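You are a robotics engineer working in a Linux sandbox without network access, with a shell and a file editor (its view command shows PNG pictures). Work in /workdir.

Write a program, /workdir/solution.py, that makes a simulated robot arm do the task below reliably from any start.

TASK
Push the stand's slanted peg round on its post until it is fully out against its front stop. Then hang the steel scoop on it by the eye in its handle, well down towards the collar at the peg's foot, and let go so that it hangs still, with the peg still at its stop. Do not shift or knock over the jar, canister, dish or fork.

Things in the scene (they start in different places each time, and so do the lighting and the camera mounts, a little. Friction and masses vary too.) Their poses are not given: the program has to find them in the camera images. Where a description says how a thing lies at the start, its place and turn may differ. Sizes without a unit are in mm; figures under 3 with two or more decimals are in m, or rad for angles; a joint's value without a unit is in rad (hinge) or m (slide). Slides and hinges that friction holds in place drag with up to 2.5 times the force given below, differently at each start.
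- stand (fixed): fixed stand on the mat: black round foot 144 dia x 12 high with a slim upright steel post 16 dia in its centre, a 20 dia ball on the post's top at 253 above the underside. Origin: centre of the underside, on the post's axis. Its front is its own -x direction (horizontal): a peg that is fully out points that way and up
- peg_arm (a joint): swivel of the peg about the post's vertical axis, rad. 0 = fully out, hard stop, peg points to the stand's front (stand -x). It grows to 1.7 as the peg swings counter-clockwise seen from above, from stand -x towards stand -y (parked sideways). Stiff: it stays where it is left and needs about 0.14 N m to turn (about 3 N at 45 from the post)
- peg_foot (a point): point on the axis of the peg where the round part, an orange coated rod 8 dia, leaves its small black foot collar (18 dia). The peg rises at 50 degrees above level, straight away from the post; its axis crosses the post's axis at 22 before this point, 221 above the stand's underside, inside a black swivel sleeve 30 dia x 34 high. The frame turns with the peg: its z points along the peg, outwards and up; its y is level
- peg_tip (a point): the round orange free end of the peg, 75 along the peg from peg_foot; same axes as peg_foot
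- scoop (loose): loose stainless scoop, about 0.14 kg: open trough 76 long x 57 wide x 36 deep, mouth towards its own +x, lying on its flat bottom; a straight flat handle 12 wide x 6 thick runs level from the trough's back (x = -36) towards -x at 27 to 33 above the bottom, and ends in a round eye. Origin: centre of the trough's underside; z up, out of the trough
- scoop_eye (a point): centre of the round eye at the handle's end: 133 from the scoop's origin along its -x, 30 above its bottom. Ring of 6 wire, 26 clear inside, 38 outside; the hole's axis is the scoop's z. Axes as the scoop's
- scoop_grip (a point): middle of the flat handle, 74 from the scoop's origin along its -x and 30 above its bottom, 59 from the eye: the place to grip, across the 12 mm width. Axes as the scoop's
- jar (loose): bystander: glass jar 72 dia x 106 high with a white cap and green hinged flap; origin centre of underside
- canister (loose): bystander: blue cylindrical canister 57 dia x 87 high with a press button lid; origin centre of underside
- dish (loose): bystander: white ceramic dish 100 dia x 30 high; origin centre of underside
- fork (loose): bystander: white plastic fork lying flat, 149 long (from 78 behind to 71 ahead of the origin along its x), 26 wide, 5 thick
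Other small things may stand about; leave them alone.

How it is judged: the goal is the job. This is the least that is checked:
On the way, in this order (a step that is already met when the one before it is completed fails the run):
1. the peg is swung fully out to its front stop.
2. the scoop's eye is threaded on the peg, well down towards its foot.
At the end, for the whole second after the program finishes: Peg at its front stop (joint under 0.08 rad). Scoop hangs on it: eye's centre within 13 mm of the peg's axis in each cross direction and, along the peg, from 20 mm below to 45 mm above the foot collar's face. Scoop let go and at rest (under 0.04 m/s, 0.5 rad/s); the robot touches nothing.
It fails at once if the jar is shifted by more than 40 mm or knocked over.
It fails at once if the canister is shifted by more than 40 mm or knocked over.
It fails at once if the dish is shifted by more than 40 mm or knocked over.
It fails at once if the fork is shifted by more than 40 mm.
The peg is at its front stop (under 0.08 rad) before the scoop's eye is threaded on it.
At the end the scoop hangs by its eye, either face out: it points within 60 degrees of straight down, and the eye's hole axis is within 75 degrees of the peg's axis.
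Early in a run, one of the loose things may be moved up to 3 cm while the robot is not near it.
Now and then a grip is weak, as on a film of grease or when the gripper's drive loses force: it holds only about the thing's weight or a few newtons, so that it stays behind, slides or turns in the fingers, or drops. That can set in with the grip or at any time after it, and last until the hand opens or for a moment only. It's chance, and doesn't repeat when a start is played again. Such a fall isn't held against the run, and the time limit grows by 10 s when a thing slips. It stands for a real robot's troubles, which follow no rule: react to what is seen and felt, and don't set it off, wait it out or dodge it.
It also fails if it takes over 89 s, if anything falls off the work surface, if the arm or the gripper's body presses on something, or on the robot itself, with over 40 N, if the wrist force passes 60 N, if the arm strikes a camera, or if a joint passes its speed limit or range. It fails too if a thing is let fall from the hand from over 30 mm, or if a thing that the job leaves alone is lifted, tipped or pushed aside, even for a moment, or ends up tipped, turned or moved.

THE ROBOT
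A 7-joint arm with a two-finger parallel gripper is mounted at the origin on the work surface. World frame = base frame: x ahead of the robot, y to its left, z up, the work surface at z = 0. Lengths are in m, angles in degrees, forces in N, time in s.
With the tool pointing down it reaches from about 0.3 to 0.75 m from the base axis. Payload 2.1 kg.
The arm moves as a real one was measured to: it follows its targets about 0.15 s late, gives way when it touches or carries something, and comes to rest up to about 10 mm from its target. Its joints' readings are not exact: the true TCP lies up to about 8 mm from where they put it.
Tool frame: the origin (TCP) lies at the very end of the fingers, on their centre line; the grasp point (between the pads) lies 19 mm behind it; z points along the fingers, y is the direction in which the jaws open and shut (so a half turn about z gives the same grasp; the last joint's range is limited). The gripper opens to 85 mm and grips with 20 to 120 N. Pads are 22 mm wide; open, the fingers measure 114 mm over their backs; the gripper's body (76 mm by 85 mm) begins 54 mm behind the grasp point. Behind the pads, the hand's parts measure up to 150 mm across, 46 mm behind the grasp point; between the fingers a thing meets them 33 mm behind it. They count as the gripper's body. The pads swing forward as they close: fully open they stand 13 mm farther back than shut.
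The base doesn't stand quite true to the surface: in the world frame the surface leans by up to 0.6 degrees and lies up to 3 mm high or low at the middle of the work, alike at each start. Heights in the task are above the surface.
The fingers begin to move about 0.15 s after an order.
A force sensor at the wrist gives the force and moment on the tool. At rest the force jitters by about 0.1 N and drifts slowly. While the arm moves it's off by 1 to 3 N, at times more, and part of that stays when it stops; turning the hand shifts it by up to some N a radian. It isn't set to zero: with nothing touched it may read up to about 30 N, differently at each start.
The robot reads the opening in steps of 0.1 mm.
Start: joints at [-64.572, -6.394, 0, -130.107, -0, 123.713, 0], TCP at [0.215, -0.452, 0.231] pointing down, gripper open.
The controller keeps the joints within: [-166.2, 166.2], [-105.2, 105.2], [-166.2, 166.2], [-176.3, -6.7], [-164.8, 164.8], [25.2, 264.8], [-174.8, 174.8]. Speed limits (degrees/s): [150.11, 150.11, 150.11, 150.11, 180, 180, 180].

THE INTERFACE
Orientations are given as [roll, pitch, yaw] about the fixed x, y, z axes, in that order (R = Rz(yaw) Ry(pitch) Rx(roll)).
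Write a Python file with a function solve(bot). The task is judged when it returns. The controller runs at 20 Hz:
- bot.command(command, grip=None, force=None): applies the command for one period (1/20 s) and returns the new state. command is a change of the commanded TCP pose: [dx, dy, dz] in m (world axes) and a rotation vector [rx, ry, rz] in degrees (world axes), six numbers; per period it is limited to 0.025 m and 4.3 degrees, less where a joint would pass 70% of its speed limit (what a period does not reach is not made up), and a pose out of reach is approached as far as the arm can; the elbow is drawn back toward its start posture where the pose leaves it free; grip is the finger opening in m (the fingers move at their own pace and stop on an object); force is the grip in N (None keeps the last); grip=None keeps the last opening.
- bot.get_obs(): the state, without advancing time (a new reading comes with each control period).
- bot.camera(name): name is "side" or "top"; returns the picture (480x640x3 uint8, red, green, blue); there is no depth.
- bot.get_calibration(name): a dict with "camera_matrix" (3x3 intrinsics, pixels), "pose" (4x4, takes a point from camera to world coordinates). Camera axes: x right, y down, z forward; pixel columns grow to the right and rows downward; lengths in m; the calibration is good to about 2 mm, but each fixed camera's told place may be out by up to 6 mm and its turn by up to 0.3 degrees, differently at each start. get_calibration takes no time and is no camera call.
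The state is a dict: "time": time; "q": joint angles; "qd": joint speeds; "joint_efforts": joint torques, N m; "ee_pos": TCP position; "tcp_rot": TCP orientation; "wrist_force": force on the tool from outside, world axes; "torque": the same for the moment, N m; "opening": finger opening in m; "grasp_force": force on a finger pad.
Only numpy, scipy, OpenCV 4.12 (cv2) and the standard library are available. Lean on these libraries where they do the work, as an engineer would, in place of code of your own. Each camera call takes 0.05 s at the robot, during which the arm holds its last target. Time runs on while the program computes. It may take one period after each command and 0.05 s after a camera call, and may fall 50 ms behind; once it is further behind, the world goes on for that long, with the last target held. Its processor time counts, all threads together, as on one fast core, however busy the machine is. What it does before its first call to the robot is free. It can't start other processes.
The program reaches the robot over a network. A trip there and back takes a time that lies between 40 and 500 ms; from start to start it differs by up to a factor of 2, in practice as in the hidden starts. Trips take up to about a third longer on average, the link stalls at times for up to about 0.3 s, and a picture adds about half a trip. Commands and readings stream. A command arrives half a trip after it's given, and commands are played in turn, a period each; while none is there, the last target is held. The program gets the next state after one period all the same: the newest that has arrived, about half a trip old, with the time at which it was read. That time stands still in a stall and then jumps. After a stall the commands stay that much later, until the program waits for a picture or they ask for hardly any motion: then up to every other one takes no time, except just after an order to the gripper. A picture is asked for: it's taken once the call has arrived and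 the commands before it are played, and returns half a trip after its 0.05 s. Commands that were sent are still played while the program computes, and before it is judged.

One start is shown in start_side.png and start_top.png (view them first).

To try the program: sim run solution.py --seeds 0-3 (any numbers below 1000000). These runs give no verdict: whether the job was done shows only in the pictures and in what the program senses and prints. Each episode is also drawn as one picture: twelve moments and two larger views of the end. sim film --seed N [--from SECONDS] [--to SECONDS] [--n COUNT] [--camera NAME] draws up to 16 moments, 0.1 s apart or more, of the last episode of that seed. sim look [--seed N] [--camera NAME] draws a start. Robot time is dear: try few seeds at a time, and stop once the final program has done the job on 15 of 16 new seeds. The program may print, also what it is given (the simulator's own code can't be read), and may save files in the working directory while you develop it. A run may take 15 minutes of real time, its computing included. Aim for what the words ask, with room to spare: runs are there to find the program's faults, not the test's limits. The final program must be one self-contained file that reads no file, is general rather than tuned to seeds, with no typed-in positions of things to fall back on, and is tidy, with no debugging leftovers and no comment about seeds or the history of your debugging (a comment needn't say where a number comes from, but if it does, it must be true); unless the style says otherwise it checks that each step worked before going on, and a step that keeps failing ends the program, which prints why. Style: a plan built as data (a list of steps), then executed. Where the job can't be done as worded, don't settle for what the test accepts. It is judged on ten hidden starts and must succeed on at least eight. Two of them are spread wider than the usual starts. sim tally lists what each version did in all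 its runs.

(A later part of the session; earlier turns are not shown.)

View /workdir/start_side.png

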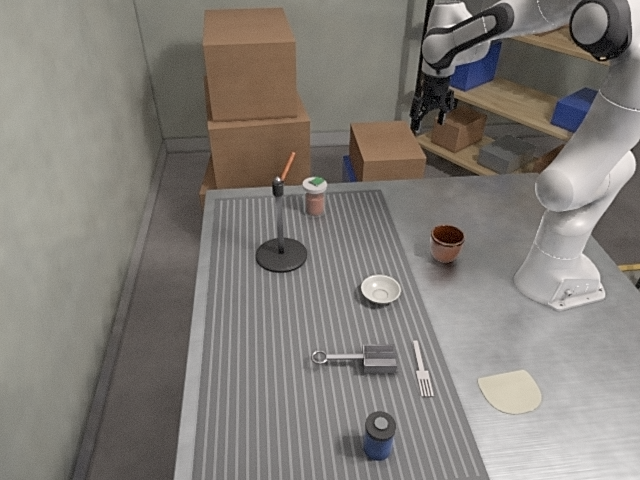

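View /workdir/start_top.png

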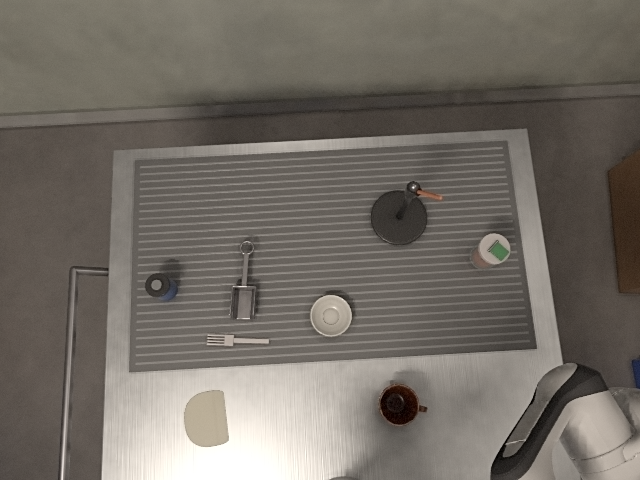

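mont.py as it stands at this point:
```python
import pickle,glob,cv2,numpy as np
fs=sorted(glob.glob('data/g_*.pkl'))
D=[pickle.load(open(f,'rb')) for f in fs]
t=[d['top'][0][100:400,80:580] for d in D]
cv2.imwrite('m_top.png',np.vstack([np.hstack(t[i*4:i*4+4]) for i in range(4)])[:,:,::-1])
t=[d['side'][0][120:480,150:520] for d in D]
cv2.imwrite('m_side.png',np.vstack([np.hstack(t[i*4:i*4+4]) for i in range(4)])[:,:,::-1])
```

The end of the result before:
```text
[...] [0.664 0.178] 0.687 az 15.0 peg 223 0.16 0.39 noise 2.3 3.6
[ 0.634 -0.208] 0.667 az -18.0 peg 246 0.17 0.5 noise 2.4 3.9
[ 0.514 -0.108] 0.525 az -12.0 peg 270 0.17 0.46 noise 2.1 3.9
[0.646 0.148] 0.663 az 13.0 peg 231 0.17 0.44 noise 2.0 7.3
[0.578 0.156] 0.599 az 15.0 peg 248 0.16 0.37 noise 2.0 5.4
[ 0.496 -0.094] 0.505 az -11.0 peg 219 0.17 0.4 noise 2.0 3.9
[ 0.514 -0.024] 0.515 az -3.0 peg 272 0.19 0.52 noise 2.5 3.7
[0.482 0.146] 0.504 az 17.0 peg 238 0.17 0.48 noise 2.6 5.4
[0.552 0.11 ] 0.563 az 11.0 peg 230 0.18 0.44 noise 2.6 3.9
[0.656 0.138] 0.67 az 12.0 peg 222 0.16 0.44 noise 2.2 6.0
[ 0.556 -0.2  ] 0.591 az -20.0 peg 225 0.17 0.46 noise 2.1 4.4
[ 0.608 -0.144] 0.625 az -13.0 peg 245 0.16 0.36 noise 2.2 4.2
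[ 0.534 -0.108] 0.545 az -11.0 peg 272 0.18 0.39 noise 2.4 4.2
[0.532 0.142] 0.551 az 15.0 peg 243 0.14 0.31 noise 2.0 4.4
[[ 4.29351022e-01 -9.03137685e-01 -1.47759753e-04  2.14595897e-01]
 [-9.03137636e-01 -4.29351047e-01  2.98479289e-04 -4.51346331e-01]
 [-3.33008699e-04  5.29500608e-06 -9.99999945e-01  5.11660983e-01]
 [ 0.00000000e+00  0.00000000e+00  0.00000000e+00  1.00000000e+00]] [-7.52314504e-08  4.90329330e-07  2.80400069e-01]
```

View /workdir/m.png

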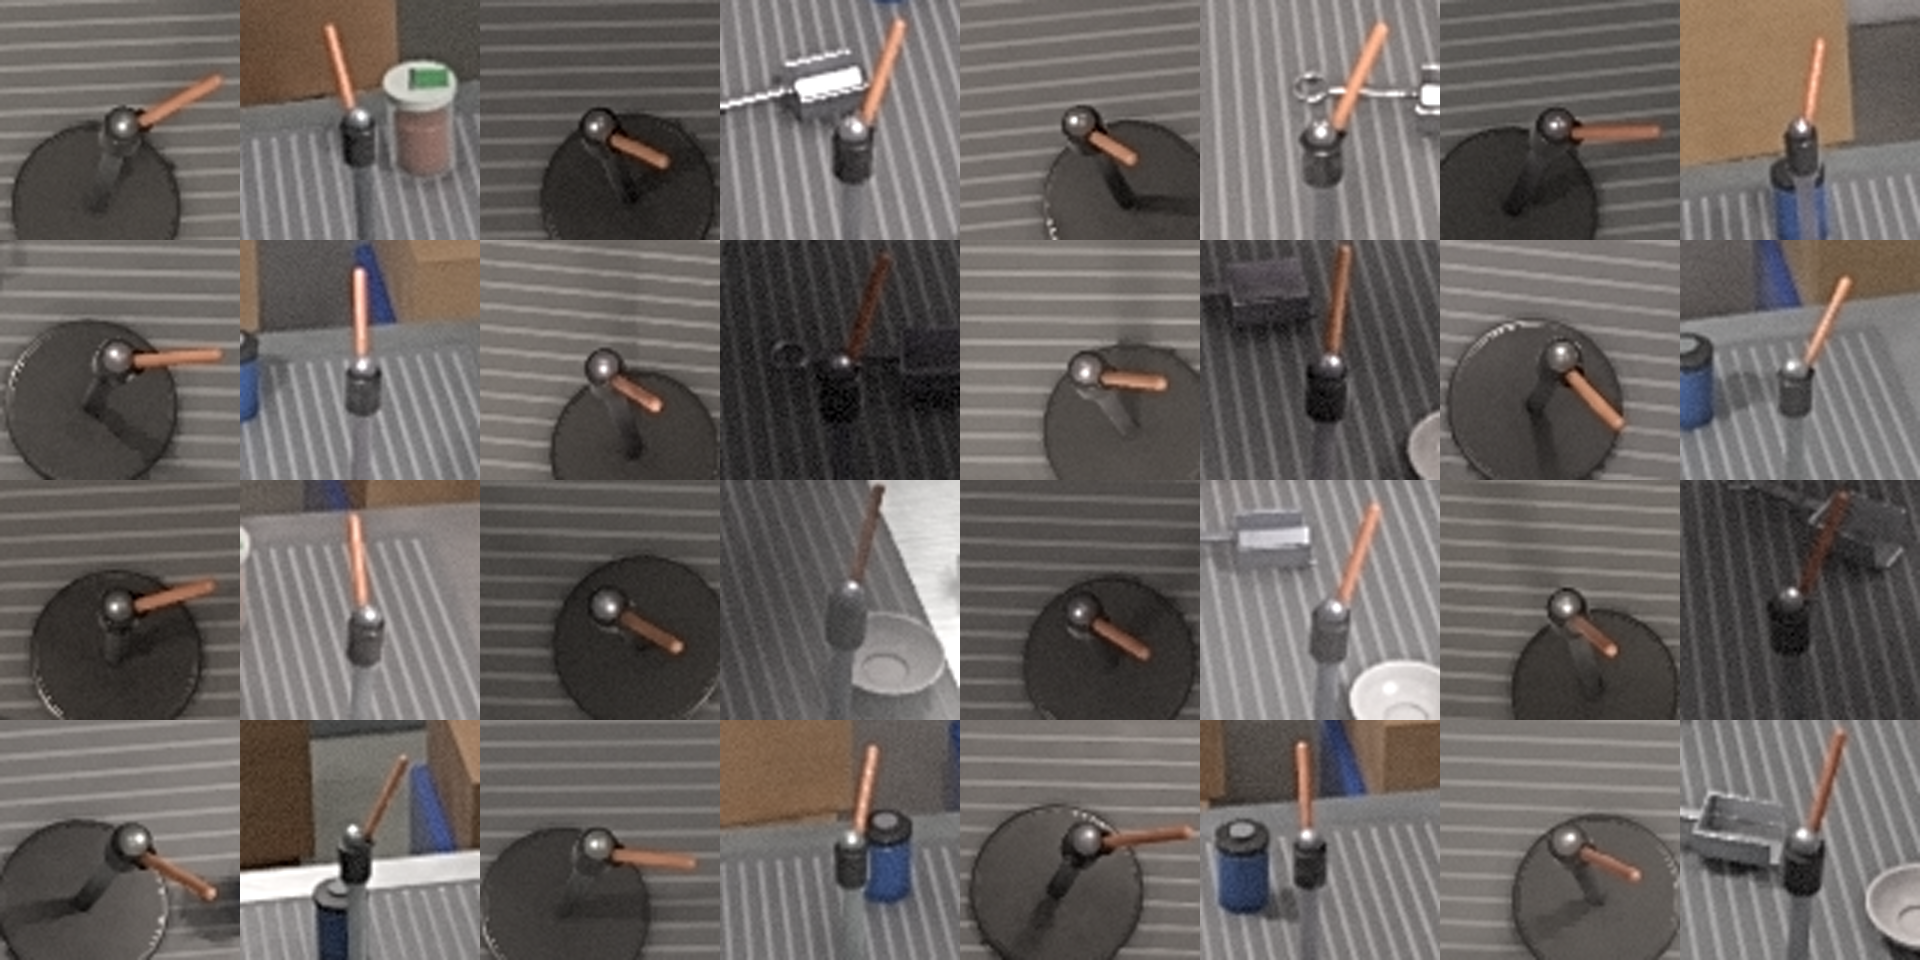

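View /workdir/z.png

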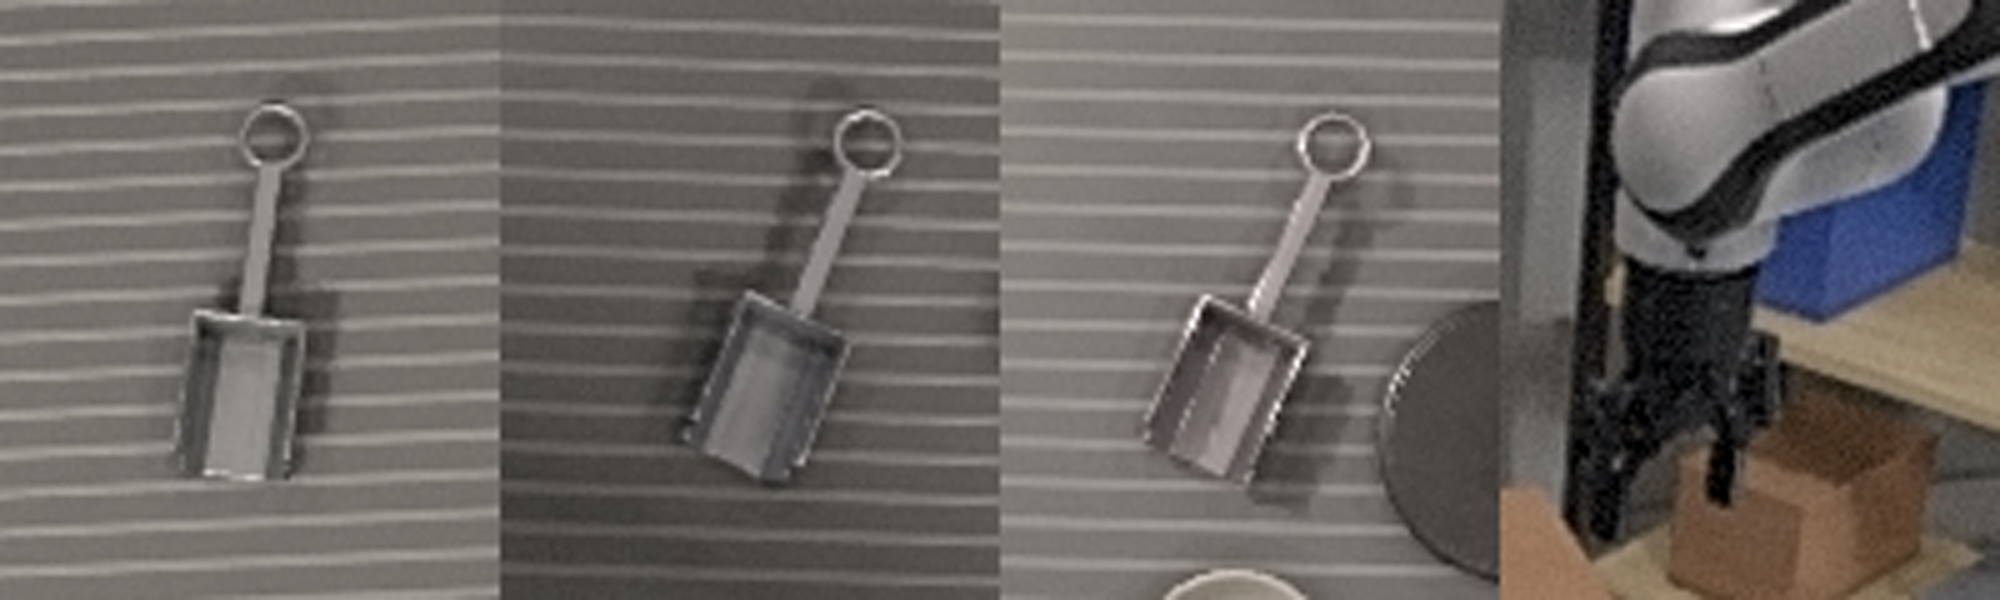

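```bash
cd /workdir; mkdir -p src; cat > src/00_head.py <<'E'
"""Swing the stand's peg out to its stop, then hang the scoop on it by its eye.

Units are metres, radians, newtons and seconds. The job is the list PLAN at the end of the file.
"""
from dataclasses import dataclass
from itertools import product

import cv2
import numpy as np
from scipy.ndimage import median_filter
from scipy.spatial.transform import Rotation

cv2.setNumThreads(1)
rad = np.radians
UP = np.array([0.0, 0.0, 1.0])

# Stand.
FOOT_RADIUS, FOOT_HEIGHT = 0.072, 0.012
HUB_HEIGHT = 0.221              # where the peg's axis crosses the post's
BALL_HEIGHT = 0.253
PEG_SLOPE = rad(50)
PEG_FOOT, PEG_TIP = 0.022, 0.097    # along the peg, from the post's axis
PEG_RADIUS = 0.004
PEG_TRAVEL = 1.7

# Scoop, in a frame with the scoop's axes and its origin in the centre of the eye.
RING_RADIUS, WIRE_RADIUS = 0.016, 0.003
TROUGH_BACK, TROUGH_MOUTH = 0.097, 0.173
TROUGH_RIM, TROUGH_BOTTOM = 0.006, -0.030
TROUGH_HALF_WIDTH, BOTTOM_HALF_WIDTH = 0.0285, 0.014
HANDLE_HALF_WIDTH = 0.006


class StepFailed(Exception):
    """A step's check did not pass; `resume` names the step to go on from, if not the same one."""

    def __init__(self, reason, resume=None):
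        super().__init__(reason)
        self.resume = resume


def rot(axes, *angles):
    """Matrix of successive turns about the moving axes named, e.g. rot("ZY", yaw, pitch)."""
    return Rotation.from_euler(axes, angles if len(angles) > 1 else angles[0]).as_matrix()


def turn_between(start, end):
    """World rotation vector that takes one orientation to another."""
    return Rotation.from_matrix(end @ start.T).as_rotvec()


def unit(v):
    return v / (np.linalg.norm(v, axis=-1, keepdims=True) + 1e-12)


def wrap(angle):
    return (angle + np.pi) % (2 * np.pi) - np.pi


def heading(azimuth):
    """Level unit vector(s) at the given azimuth(s)."""
    return np.stack([np.cos(azimuth), np.sin(azimuth), np.zeros_like(azimuth)], -1)


def peg_axis(azimuth):
    return heading(azimuth) * np.cos(PEG_SLOPE) + UP * np.sin(PEG_SLOPE)


@dataclass
class Stand:
    base: np.ndarray
    azimuth: float      # of the peg

    @property
    def axis(self):
        return peg_axis(self.azimuth)

    def on_peg(self, distance):
        return self.base + HUB_HEIGHT * UP + distance * self.axis


@dataclass
class Pose:
    p: np.ndarray
    R: np.ndarray

    def __matmul__(self, other):
        return Pose(self.p + self.R @ other.p, self.R @ other.R)

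    def inverse(self):
        return Pose(-self.R.T @ self.p, self.R.T)

    def shifted(self, offset):
        return Pose(self.p + offset, self.R)


E
cat > src/10_vision.py <<'E'
# ---------------------------------------------------------------- vision

def sample(image, uv):
    """Bilinear samples of an image at an array of pixel positions."""
    grid = uv.reshape(-1, uv.shape[-2], 2).astype(np.float32)
    values = cv2.remap(image, grid, None, cv2.INTER_LINEAR, borderMode=cv2.BORDER_REPLICATE)
    return values.reshape(uv.shape[:-1] + image.shape[2:])


def gradient(image, blur):
    smooth = cv2.GaussianBlur(image, (0, 0), blur)
    return cv2.Sobel(smooth, -1, 1, 0, ksize=1) / 2, cv2.Sobel(smooth, -1, 0, 1, ksize=1) / 2


@dataclass
class Outline:
    """Contour samples: points, tangents there, offsets sideways as the camera sees them, weights."""
    points: np.ndarray
    tangents: np.ndarray
    offsets: np.ndarray
    weights: np.ndarray

    @staticmethod
    def join(*parts):
        return Outline(*(np.concatenate([getattr(part, name) for part in parts])
                         for name in ("points", "tangents", "offsets", "weights")))

    @staticmethod
    def tube(points, tangents, radius, weight):
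        """Both silhouette edges of a tube round a curve; the curve itself if the radius is zero."""
        ones = np.ones(len(points))
        return Outline.join(*(Outline(points, tangents, offset * ones, weight * ones)
                              for offset in sorted({-radius, radius})))

    @staticmethod
    def line(start, end, radius=0.0, weight=1.0, step=0.005):
        start, end = np.array(start, float), np.array(end, float)
        count = max(2, round(np.linalg.norm(end - start) / step))
        points = start + np.outer((np.arange(count) + 0.5) / count, end - start)
        return Outline.tube(points, np.tile(unit(end - start), (count, 1)), radius, weight)

    @staticmethod
    def circle(centre, circle_radius, count, radius=0.0, weight=1.0):
        angles = np.linspace(0, 2 * np.pi, count, endpoint=False)
        return Outline.tube(centre + circle_radius * heading(angles), heading(angles + np.pi / 2),
                            radius, weight)


class View:
    """One camera's picture with its calibration."""

    def __init__(self, image, calibration):
        self.image = image.astype(np.float32)
        self.K = np.array(calibration["camera_matrix"], float)
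        pose = np.array(calibration["pose"], float)
        self.R, self.origin = pose[:3, :3], pose[:3, 3]
        # Logarithms make contrast independent of how brightly the scene is lit.
        self.log = np.log(self.image + 20)
        self.grey = self.log.mean(2)
        self.orange = (self.image[..., 0] - self.image[..., 2]) / (self.image.sum(2) + 40)
        self.shift = np.zeros(2)

    def project(self, points):
        local = (points - self.origin) @ self.R
        return local[..., :2] / local[..., 2:] * self.K[0, 0] + self.K[:2, 2] + self.shift

    def pixels_per_metre(self, points):
        return self.K[0, 0] / ((points - self.origin) @ self.R[:, 2])

    def contour(self, outline, positions, rotations):
        """Pixels and image normals of an outline at each of several poses."""
        points = positions[:, None] + outline.points @ rotations.transpose(0, 2, 1)
        tangents = outline.tangents @ rotations.transpose(0, 2, 1)
        uv = self.project(points)
        along = unit(self.project(points + 0.001 * tangents) - uv)
        normals = along[..., ::-1] * [1, -1]
        return uv + normals * (outline.offsets * self.pixels_per_metre(points))[..., None], normals

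    def plan(self, image, height, cell):
        """An image resampled on a level plane across the arm's reach, and its cells' places."""
        x, y = np.meshgrid(np.arange(0.2, 0.88, cell), np.arange(-0.54, 0.54, cell), indexing="ij")
        places = np.stack([x, y, np.full_like(x, height)], -1)
        return sample(image, self.project(places)), places


def climb(score, start, steps, rounds=4):
    """Maximise a batch score by searching ever finer grids round the best point so far."""
    best, steps = np.array(start, float), np.array(steps, float)
    reach = (-2, -1, 0, 1, 2) if len(best) <= 3 else (-1, 0, 1)
    grid = np.array(list(product(reach, repeat=len(best))))
    for _ in range(rounds):
        for _ in range(4):
            trials = best + grid * steps
            values = score(trials)
            index = values.argmax()
            best, value = trials[index], values[index]
            if np.abs(grid[index]).max() < reach[-1]:
                break
        steps = steps / 2
    return best, value


def span(limit, step):
    return np.arange(-limit, limit + step / 2, step)


def grid_of(*ranges):
    return np.stack(np.meshgrid(*ranges, indexing="ij"), -1).reshape(-1, len(ranges))


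def peg_contrast(view, bases, azimuths):
    """How much each peg pose looks like an orange bar that stands out on both sides and ends."""
    axes = peg_axis(azimuths)[:, None]
    hubs = (bases + HUB_HEIGHT * UP)[:, None]
    points = hubs + np.linspace(PEG_FOOT + 0.02, PEG_TIP - 0.002, 12)[:, None] * axes
    uv = view.project(points)
    along = unit(uv[:, -1:] - uv[:, :1])
    across = along[..., ::-1] * [1, -1]
    radius = PEG_RADIUS * view.pixels_per_metre(points)[..., None]
    tip = view.project(hubs + PEG_TIP * axes)
    edges = np.concatenate([uv + across * radius, uv - across * radius] + [tip + along * radius[:, -1:]] * 6, 1)
    outward = np.concatenate([across] * 12 + [-across] * 12 + [along] * 6, 1)
    step = sample(view.log, edges - outward) - sample(view.log, edges + outward)
    redder = sample(view.orange, edges - outward) - sample(view.orange, edges + outward)
    return (np.minimum(np.abs(step).mean(-1), 0.3) * 0.25 + redder).mean(1)


SLEEVE = Outline.line((0, 0, HUB_HEIGHT - 0.015), (0, 0, HUB_HEIGHT + 0.015), radius=0.015, step=0.003)
FOOT = Outline.circle(FOOT_HEIGHT * UP, FOOT_RADIUS, 60)


def darker_inside(view, outline, bases):
    """Mean step in brightness outwards across a convex outline, for several places of the stand."""
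    uv, normals = view.contour(outline, bases, np.tile(np.eye(3), (len(bases), 1, 1)))
    outward = normals * np.sign(((uv - uv.mean(1, keepdims=True)) * normals).sum(-1, keepdims=True))
    return np.clip(sample(view.grey, uv + outward) - sample(view.grey, uv - outward), -0.3, 0.3).mean(1)


def on_surface(xy):
    return np.column_stack([xy[:, :2], np.zeros(len(xy))])


def find_peg(top, base):
    """Azimuth of the peg on a known stand, and its contrast."""
    def score(trials):
        return peg_contrast(top, np.tile(base, (len(trials), 1)), trials[:, 0])
    azimuths = span(np.pi, rad(1))[:, None]
    (azimuth,), contrast = climb(score, azimuths[score(azimuths).argmax()], [rad(0.5)], 2)
    return azimuth, contrast


def find_stand(top):
    """The dark disc of the foot's size that has an orange peg above it."""
    cell = 0.004
    plan, places = top.plan(cv2.GaussianBlur(top.grey, (0, 0), 1.0), FOOT_HEIGHT, cell)
    radii = np.hypot(*np.mgrid[-22:23, -22:23]) * cell - FOOT_RADIUS
    inside, outside = (radii > -0.016) & (radii < -0.002), (radii > 0.002) & (radii < 0.014)
    response = cv2.filter2D(plan, -1, (outside / outside.sum() - inside / inside.sum()).astype(np.float32))
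    found = []
    for place in strongest_peaks(response, 4, 15):
        xy, _ = climb(lambda t: darker_inside(top, FOOT, on_surface(t)), places[place][:2], [0.002] * 2)
        base = np.append(xy, 0.0)
        azimuth, contrast = find_peg(top, base)
        found.append((contrast, Stand(base, azimuth)))
    contrast, stand = max(found, key=lambda pair: pair[0])
    if contrast < 0.04:
        raise StepFailed("no stand with an orange peg is in view")
    return stand


def strongest_peaks(response, count, spacing):
    """Indices of the highest local maxima of a 2-D array."""
    peaks = np.argwhere(response == cv2.dilate(response, np.ones((spacing, spacing), np.uint8)))
    return [tuple(peak) for peak in peaks[np.argsort(-response[tuple(peaks.T)])[:count]]]


def register(view, stand):
    """The pixel shift that lays the stand's head exactly on its picture, and the peg's contrast."""
    def score(shifts):
        bases = stand.base + shifts @ view.R[:, :2].T / view.pixels_per_metre(stand.on_peg(PEG_TIP))
        return peg_contrast(view, bases, np.full(len(bases), stand.azimuth)) + 0.2 * darker_inside(view, SLEEVE, bases)
    shifts = grid_of(span(12, 1), span(12, 1))
    return climb(score, shifts[score(shifts).argmax()], [0.5, 0.5], 3)


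def scoop_outline():
    line = Outline.line
    parts = [Outline.circle(np.zeros(3), RING_RADIUS, 24, radius=WIRE_RADIUS)]
    for side in (-1, 1):
        handle, rim, bottom = (side * w for w in (HANDLE_HALF_WIDTH, TROUGH_HALF_WIDTH, BOTTOM_HALF_WIDTH))
        parts += [line((0.02, handle, 0), (TROUGH_BACK, handle, 0)),
                  line((TROUGH_BACK, rim, TROUGH_RIM), (TROUGH_MOUTH - 0.01, rim, TROUGH_RIM)),
                  line((TROUGH_BACK + 0.01, bottom, TROUGH_BOTTOM), (TROUGH_MOUTH, bottom, TROUGH_BOTTOM), weight=0.4)]
    parts += [line((TROUGH_BACK, -TROUGH_HALF_WIDTH, TROUGH_RIM), (TROUGH_BACK, TROUGH_HALF_WIDTH, TROUGH_RIM)),
              line((TROUGH_MOUTH, -BOTTOM_HALF_WIDTH, TROUGH_BOTTOM), (TROUGH_MOUTH, BOTTOM_HALF_WIDTH, TROUGH_BOTTOM))]
    return Outline.join(*parts)


SCOOP = scoop_outline()
E
cat > t1.py <<'E'
import pickle,glob,time
exec(open('src/00_head.py').read()+open('src/10_vision.py').read())
D=[pickle.load(open(f,'rb')) for f in sorted(glob.glob('data/g_*.pkl'))]
def crop(v,c,pts,h=40,s=3):
    c=np.round(c).astype(int); im=cv2.getRectSubPix(v.image,(2*h+1,2*h+1),tuple(map(float,c)))
    im=cv2.resize(np.clip(im*120/im.mean(),0,255).astype('u1'),None,fx=s,fy=s,interpolation=cv2.INTER_CUBIC)
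    for p in pts.reshape(-1,2):
        q=(p-c+h+.5)*s-.5; cv2.circle(im,(int(round(q[0])),int(round(q[1]))),0 if s<5 else 1,(0,255,0),-1)
    return im
if __name__=='__main__':
  cr=[]
  for d in D:
    t=time.time();V={k:View(d[k][0],d[k+'_cal']) for k in('top','side')}
    st=find_stand(V['top']);t1=time.time()-t
    r={k:register(V[k],st) for k in V}
    print(st.base.round(4),np.degrees(st.azimuth).round(1),find_peg(V['top'],st.base)[1].round(3),{k:(a.round(1),b.round(3)) for k,(a,b) in r.items()},round(t1,2),round(time.time()-t,2))
    V['side'].shift=r['side'][0]
    row=[]
    for v in V.values():
        o=Outline.join(SLEEVE,FOOT,Outline.line(st.on_peg(PEG_FOOT)-st.base,st.on_peg(PEG_TIP)-st.base,radius=.004))
        row.append(crop(v,v.project(st.base+.25*UP),v.contour(o,st.base[None],np.eye(3)[None])[0]))
    cr.append(np.hstack(row))
  cv2.imwrite('m.png',np.vstack([np.hstack(cr[i*4:i*4+4]) for i in range(4)])[:,:,::-1])
E
python t1.py
```

View /workdir/m.png

```text
[ 0.1982 -0.1062  0.    ] 32.0 0.119 {'top': (array([1. , 8.5]), np.float32(0.206)), 'side': (array([12.1, -8.6]), np.float32(0.061))} 0.22 0.25
[ 0.2185 -0.173   0.    ] 93.5 0.133 {'top': (array([-1.9, -0.2]), np.float32(0.177)), 'side': (array([-8. ,  0.2]), np.float32(0.089))} 0.14 0.18
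[0.6643 0.1818 0.    ] -138.8 0.098 {'top': (array([-1.9, -5. ]), np.float32(0.154)), 'side': (array([-1.6,  1.4]), np.float32(0.157))} 0.13 0.17
[ 0.192  -0.1257  0.    ] 51.0 0.13 {'top': (array([2.4, 1.5]), np.float32(0.191)), 'side': (array([ -3.1, -10.9]), np.float32(0.092))} 0.12 0.17
[ 0.1892 -0.1422  0.    ] 53.2 0.143 {'top': (array([-2.1, -2.6]), np.float32(0.199)), 'side': (array([ 6.4, -2. ]), np.float32(0.043))} 0.12 0.16
[ 0.1882 -0.158   0.    ] 70.5 0.146 {'top': (array([ -6.1, -10.6]), np.float32(0.221)), 'side': (array([-10.4,  -7. ]), np.float32(0.078))} 0.12 0.16
[0.5725 0.1535 0.    ] -109.5 0.091 {'top': (array([-1.2, -2.1]), np.float32(0.138)), 'side': (array([-1.6,  3.1]), np.float32(0.175))} 0.12 0.16
[ 0.1982 -0.1272  0.    ] -11.5 0.137 {'top': (array([3.9, 8.8]), np.float32(0.157)), 'side': (array([ 8.2, -6.4]), np.float32(0.045))} 0.12 0.16
[ 0.202 -0.155  0.   ] 73.5 0.145 {'top': (array([-1.8, -1. ]), np.float32(0.163)), 'side': (array([-5.5, -1.4]), np.float32(0.076))} 0.13 0.16
[ 0.207  -0.1182  0.    ] -15.0 0.108 {'top': (array([ 6.9, 11.2]), np.float32(0.181)), 'side': (array([ 12., -12.]), np.float32(0.045))} 0.08 0.1
[0.5465 0.1118 0.    ] -127.8 0.099 {'top': (array([ 0.8, -2.1]), np.float32(0.142)), 'side': (array([0. , 1.1]), np.float32(0.154))} 0.08 0.12
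[ 0.1842 -0.159   0.    ] 67.5 0.118 {'top': (array([-3.8, -3. ]), np.float32(0.197)), 'side': (array([-10.6,  -9.5]), np.float32(0.074))} 0.09 0.11
[ 0.1905 -0.13    0.    ] -11.3 0.164 {'top': (array([-0.6,  3.4]), np.float32(0.186)), 'side': (array([11. , -6.9]), np.float32(0.067))} 0.08 0.1
[ 0.6063 -0.14    0.    ] -112.0 0.1 {'top': (array([2.2, 0.5]), np.float32(0.113)), 'side': (array([4.4, 1.2]), np.float32(0.131))} 0.09 0.11
[ 0.538 -0.111  0.   ] -93.5 0.137 {'top': (array([-0.9,  0.4]), np.float32(0.202)), 'side': (array([-2.2, -2.5]), np.float32(0.156))} 0.08 0.1
[0.533  0.1393 0.    ] -119.3 0.086 {'top': (array([-0.5, -1. ]), np.float32(0.136)), 'side': (array([1.2, 1.6]), np.float32(0.212))} 0.08 0.1
```

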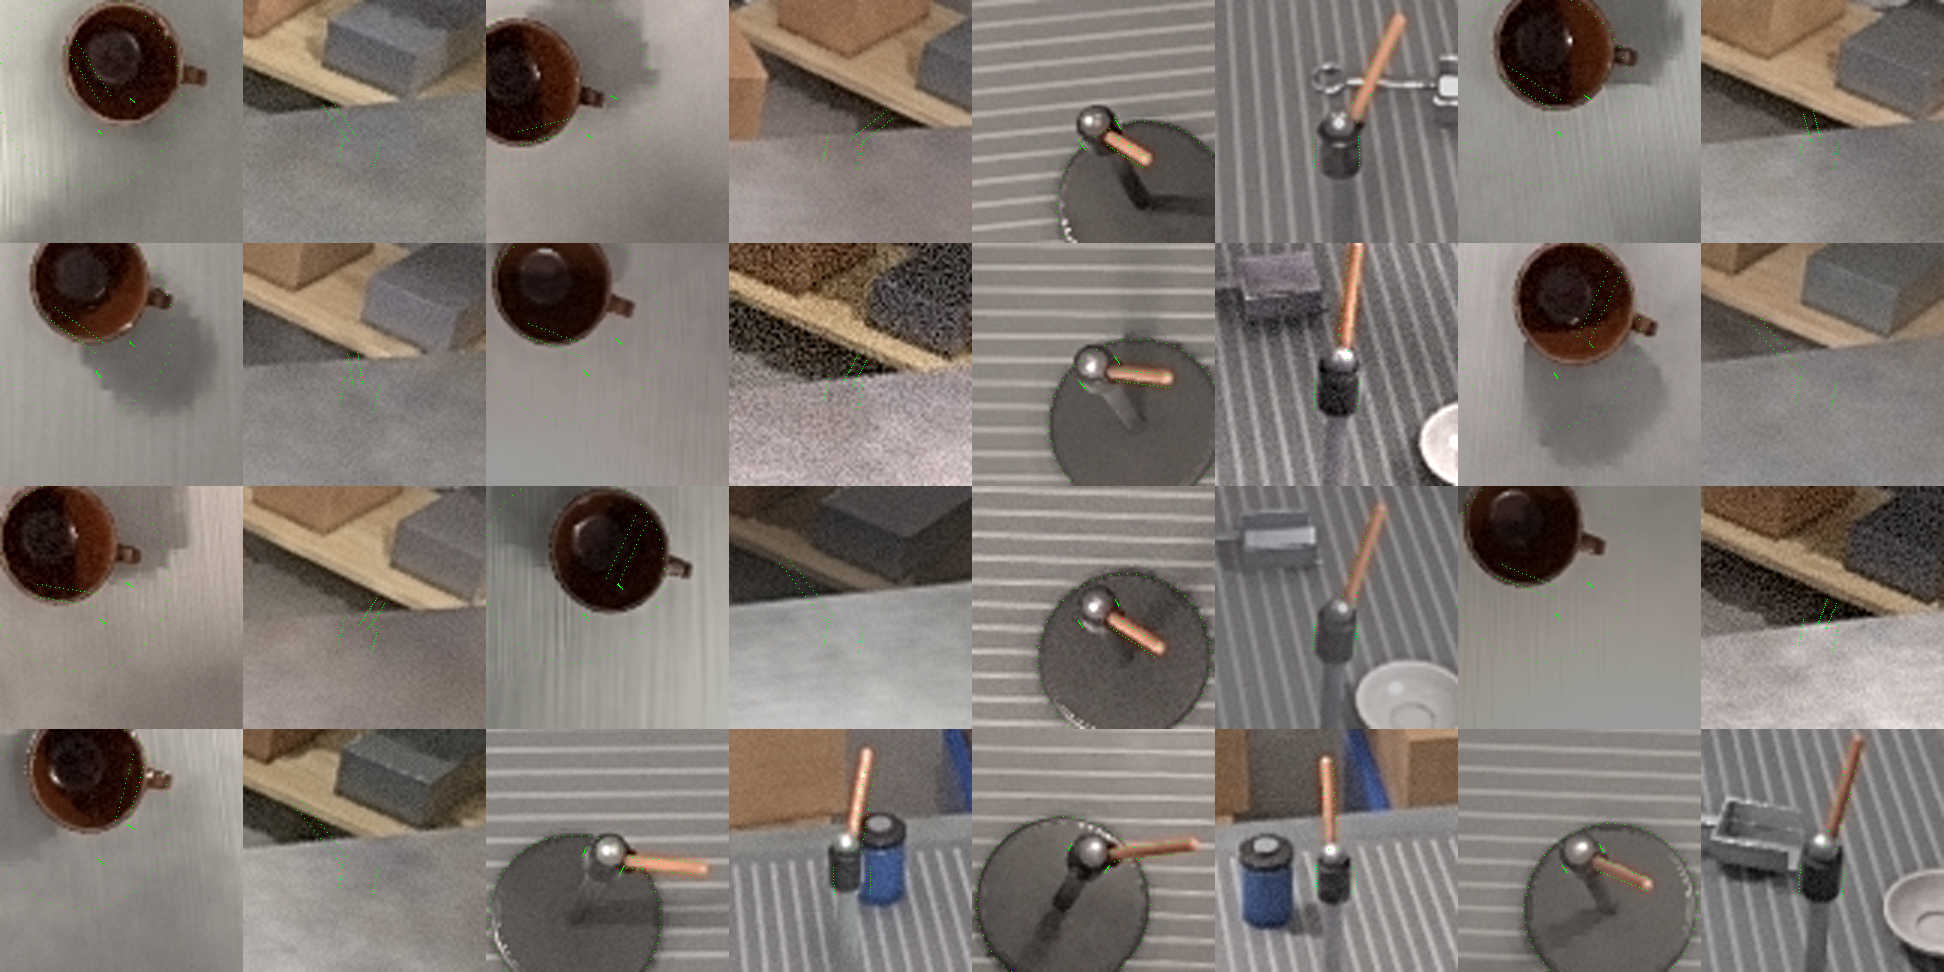

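```bash
cd /workdir; python - <<'E'
s=open('src/10_vision.py').read()
a=s.index('def peg_contrast'); b=s.index('def scoop_outline')
new='''def strongest_peaks(response, count, spacing):
    """Indices of the highest local maxima of a 2-D array."""
    peaks = np.argwhere(response == cv2.dilate(response, np.ones((spacing, spacing), np.uint8)))
    return [tuple(peak) for peak in peaks[np.argsort(-response[tuple(peaks.T)])[:count]]]


def peg_contrast(view, bases, azimuths):
    """How much each peg pose looks like an orange bar that stands out on both sides and at its tip."""
    axes = peg_axis(azimuths)[:, None]
    points = (bases + HUB_HEIGHT * UP)[:, None] + np.linspace(PEG_TIP - 0.05, PEG_TIP, 12)[:, None] * axes
    uv = view.project(points)
    along = unit(uv[:, -1:] - uv[:, :1])
    across = along[..., ::-1] * [1, -1]
    radius = PEG_RADIUS * view.pixels_per_metre(points)[..., None]

    def edge(centres, radii, outward):
        inner, outer = centres + (radii - 1) * outward, centres + (radii + 1) * outward
        step = np.abs(sample(view.log, inner) - sample(view.log, outer)).mean(-1)
        return (0.25 * np.minimum(step, 0.3) + sample(view.orange, inner) - sample(view.orange, outer)).mean(1)

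    left, right = edge(uv, radius, across), edge(uv, radius, -across)
    cap = unit(along + across * np.array([-0.5, 0, 0.5])[:, None])
    return 0.2 * (left + right) + 0.4 * np.minimum(left, right) + 0.2 * edge(uv[:, -1:], radius[:, -1:], cap)


def head_contrast(view, bases):
    """How much each place of the stand shows a dark sleeve with a round ball above it."""
    uv, normals = view.contour(SLEEVE, bases, np.tile(np.eye(3), (len(bases), 1, 1)))
    outward = normals * np.sign(SLEEVE.offsets)[:, None]
    sleeve = sample(view.grey, uv + outward) - sample(view.grey, uv - outward)
    centres = (bases + BALL_HEIGHT * UP)[:, None]
    spokes = heading(np.linspace(0, 2 * np.pi, 20, endpoint=False))[:, :2]
    rim = view.project(centres) + spokes * BALL_RADIUS * view.pixels_per_metre(centres)[..., None]
    ball = np.abs(sample(view.grey, rim + 0.7 * spokes) - sample(view.grey, rim - 0.7 * spokes))
    return np.clip(sleeve, -0.3, 0.3).mean(1) + np.minimum(ball, 0.3).mean(1)


def find_peg(top, base):
    """Azimuth of the peg on a stand at a known place, and its contrast."""
    def score(trials):
        return peg_contrast(top, np.tile(base, (len(trials), 1)), trials[:, 0])
    azimuths = span(np.pi, rad(1))[:, None]
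    (azimuth,), contrast = climb(score, azimuths[score(azimuths).argmax()], [rad(0.5)], 2)
    return azimuth, contrast


def find_stand(top):
    """The dark disc of the foot's size that has an orange peg above it."""
    cell = 0.002
    plan, places = top.plan(top.grey, FOOT_HEIGHT, cell)
    plan = cv2.morphologyEx(plan, cv2.MORPH_OPEN, np.ones((5, 5), np.uint8))    # wipes out the mat's ribs
    radii = np.hypot(*np.mgrid[-42:43, -42:43]) * cell - FOOT_RADIUS
    inside, outside = (radii > -0.010) & (radii < 0), (radii > 0) & (radii < 0.010)
    darkness = cv2.filter2D(plan, -1, (outside / outside.sum() - inside / inside.sum()).astype(np.float32))
    found = []
    for peak in strongest_peaks(darkness, 4, 31):
        base = places[peak] * [1, 1, 0]
        azimuth, contrast = find_peg(top, base)
        found.append((min(contrast, 0.3 * darkness[peak]), Stand(base, azimuth)))
    quality, stand = max(found, key=lambda pair: pair[0])
    if quality < 0.025:
        raise StepFailed("no stand with an orange peg is in view")
    return stand


def register(views, stand):
    """Fit the stand's head in all views: the peg's azimuth, and each view's pixel shift."""
    def score(view, shifts, azimuth):
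        bases = stand.base + shifts @ view.R[:, :2].T / view.pixels_per_metre(stand.on_peg(PEG_FOOT))
        return peg_contrast(view, bases, np.full(len(bases), azimuth)) + 0.2 * head_contrast(view, bases)

    wide = grid_of(span(12, 1), span(12, 1))
    rough = [wide[score(view, wide, stand.azimuth).argmax()] for view in views]
    fits = []
    for azimuth in stand.azimuth + span(rad(6), rad(1)):
        each = [climb(lambda shifts: score(view, shifts, azimuth), start, [0.6, 0.6], 2)
                for view, start in zip(views, rough)]
        fits.append((sum(value for _, value in each), azimuth, [shift for shift, _ in each]))
    _, azimuth, shifts = max(fits, key=lambda fit: fit[0])
    return azimuth, [view.shift + shift for view, shift in zip(views, shifts)]


'''
s=s[:a]+new+s[b:]
s+='''SLEEVE = Outline.line((0, 0, HUB_HEIGHT - 0.015), (0, 0, HUB_HEIGHT + 0.015), radius=0.015, step=0.003)
'''
open('src/10_vision.py','w').write(s)
s=open('src/00_head.py').read().replace("BALL_HEIGHT = 0.253","BALL_HEIGHT, BALL_RADIUS = 0.253, 0.010");open('src/00_head.py','w').write(s)
s=open('t1.py').read()
a=s.index("    r={k:reg");b=s.index("    row=[]")
s=s[:a]+'''    az,sh=register(list(V.values()),st)
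    print(st.base.round(4),np.degrees([st.azimuth,az]).round(1),find_peg(V['top'],st.base)[1].round(3),np.round(sh,1).tolist(),round(t1,2),round(time.time()-t,2))
    st.azimuth=az
    for v,x in zip(V.values(),sh): v.shift=x
'''+s[b:]
s=s.replace("SLEEVE,FOOT,","SLEEVE,Outline.circle(.012*UP,.072,60),Outline.circle(.253*UP,.01,12),Outline.line(st.on_peg(PEG_TIP+.0039)-st.base,st.on_peg(PEG_TIP+.004)-st.base),").replace("0 if s<5 else 1","1").replace("+.25*UP),v.contour(o,st.base[None],np.eye(3)[None])[0])","+.26*UP),v.contour(o,st.base[None],np.eye(3)[None])[0],30,4)")
open('t1.py','w').write(s)
E
python t1.py
```

View /workdir/m.png

```text
[ 0.2  -0.16  0.  ] [29.2 28.2] 0.108 [[-11.0, -6.4], [-0.7, -5.1]] 0.18 0.29
[0.604 0.098 0.   ] [-137.5 -133.5] 0.096 [[0.4, -0.3], [3.3, -5.4]] 0.21 0.38
[ 0.2   -0.158  0.   ] [73. 67.] 0.076 [[-10.9, -5.7], [0.6, -3.3]] 0.17 0.34
[ 0.634 -0.206  0.   ] [-114.5 -114.5] 0.104 [[1.0, 0.3], [0.7, 3.4]] 0.15 0.29
[ 0.2   -0.128  0.   ] [43.7 46.7] 0.123 [[1.8, 0.3], [1.7, -9.1]] 0.1 0.19
[ 0.2   -0.168  0.   ] [83.2 80.2] 0.119 [[-9.6, -7.2], [-3.8, -3.9]] 0.1 0.22
[0.576 0.154 0.   ] [-112.5 -111.5] 0.084 [[-0.4, 0.3], [0.3, 1.0]] 0.13 0.25
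[ 0.2  -0.17  0.  ] [26. 32.] 0.111 [[-9.2, -10.2], [11.4, -3.8]] 0.1 0.18
[ 0.2   -0.156  0.   ] [72.2 72.2] 0.104 [[-7.4, -9.4], [-4.7, -1.3]] 0.1 0.18
[ 0.2   -0.126  0.   ] [43.5 38.5] 0.113 [[-3.4, -5.7], [12.2, -11.0]] 0.1 0.18
[0.55 0.11 0.  ] [-124.3 -127.3] 0.085 [[-0.3, -0.3], [2.0, 1.3]] 0.13 0.23
[0.654 0.138 0.   ] [-135.8 -140.8] 0.089 [[-0.3, -2.5], [-7.0, -2.9]] 0.1 0.18
[ 0.2   -0.118  0.   ] [44.5 41.5] 0.109 [[2.4, -7.0], [4.8, -14.4]] 0.09 0.19
[ 0.608 -0.142  0.   ] [-113.8 -109.8] 0.096 [[1.0, 1.5], [5.6, 5.2]] 0.1 0.17
[ 0.2   -0.116  0.   ] [35.5 40.5] 0.12 [[1.8, 1.2], [7.5, -10.9]] 0.1 0.17
[0.532 0.142 0.   ] [-116.5 -122.5] 0.09 [[0.4, -2.1], [0.2, 1.0]] 0.1 0.17
```

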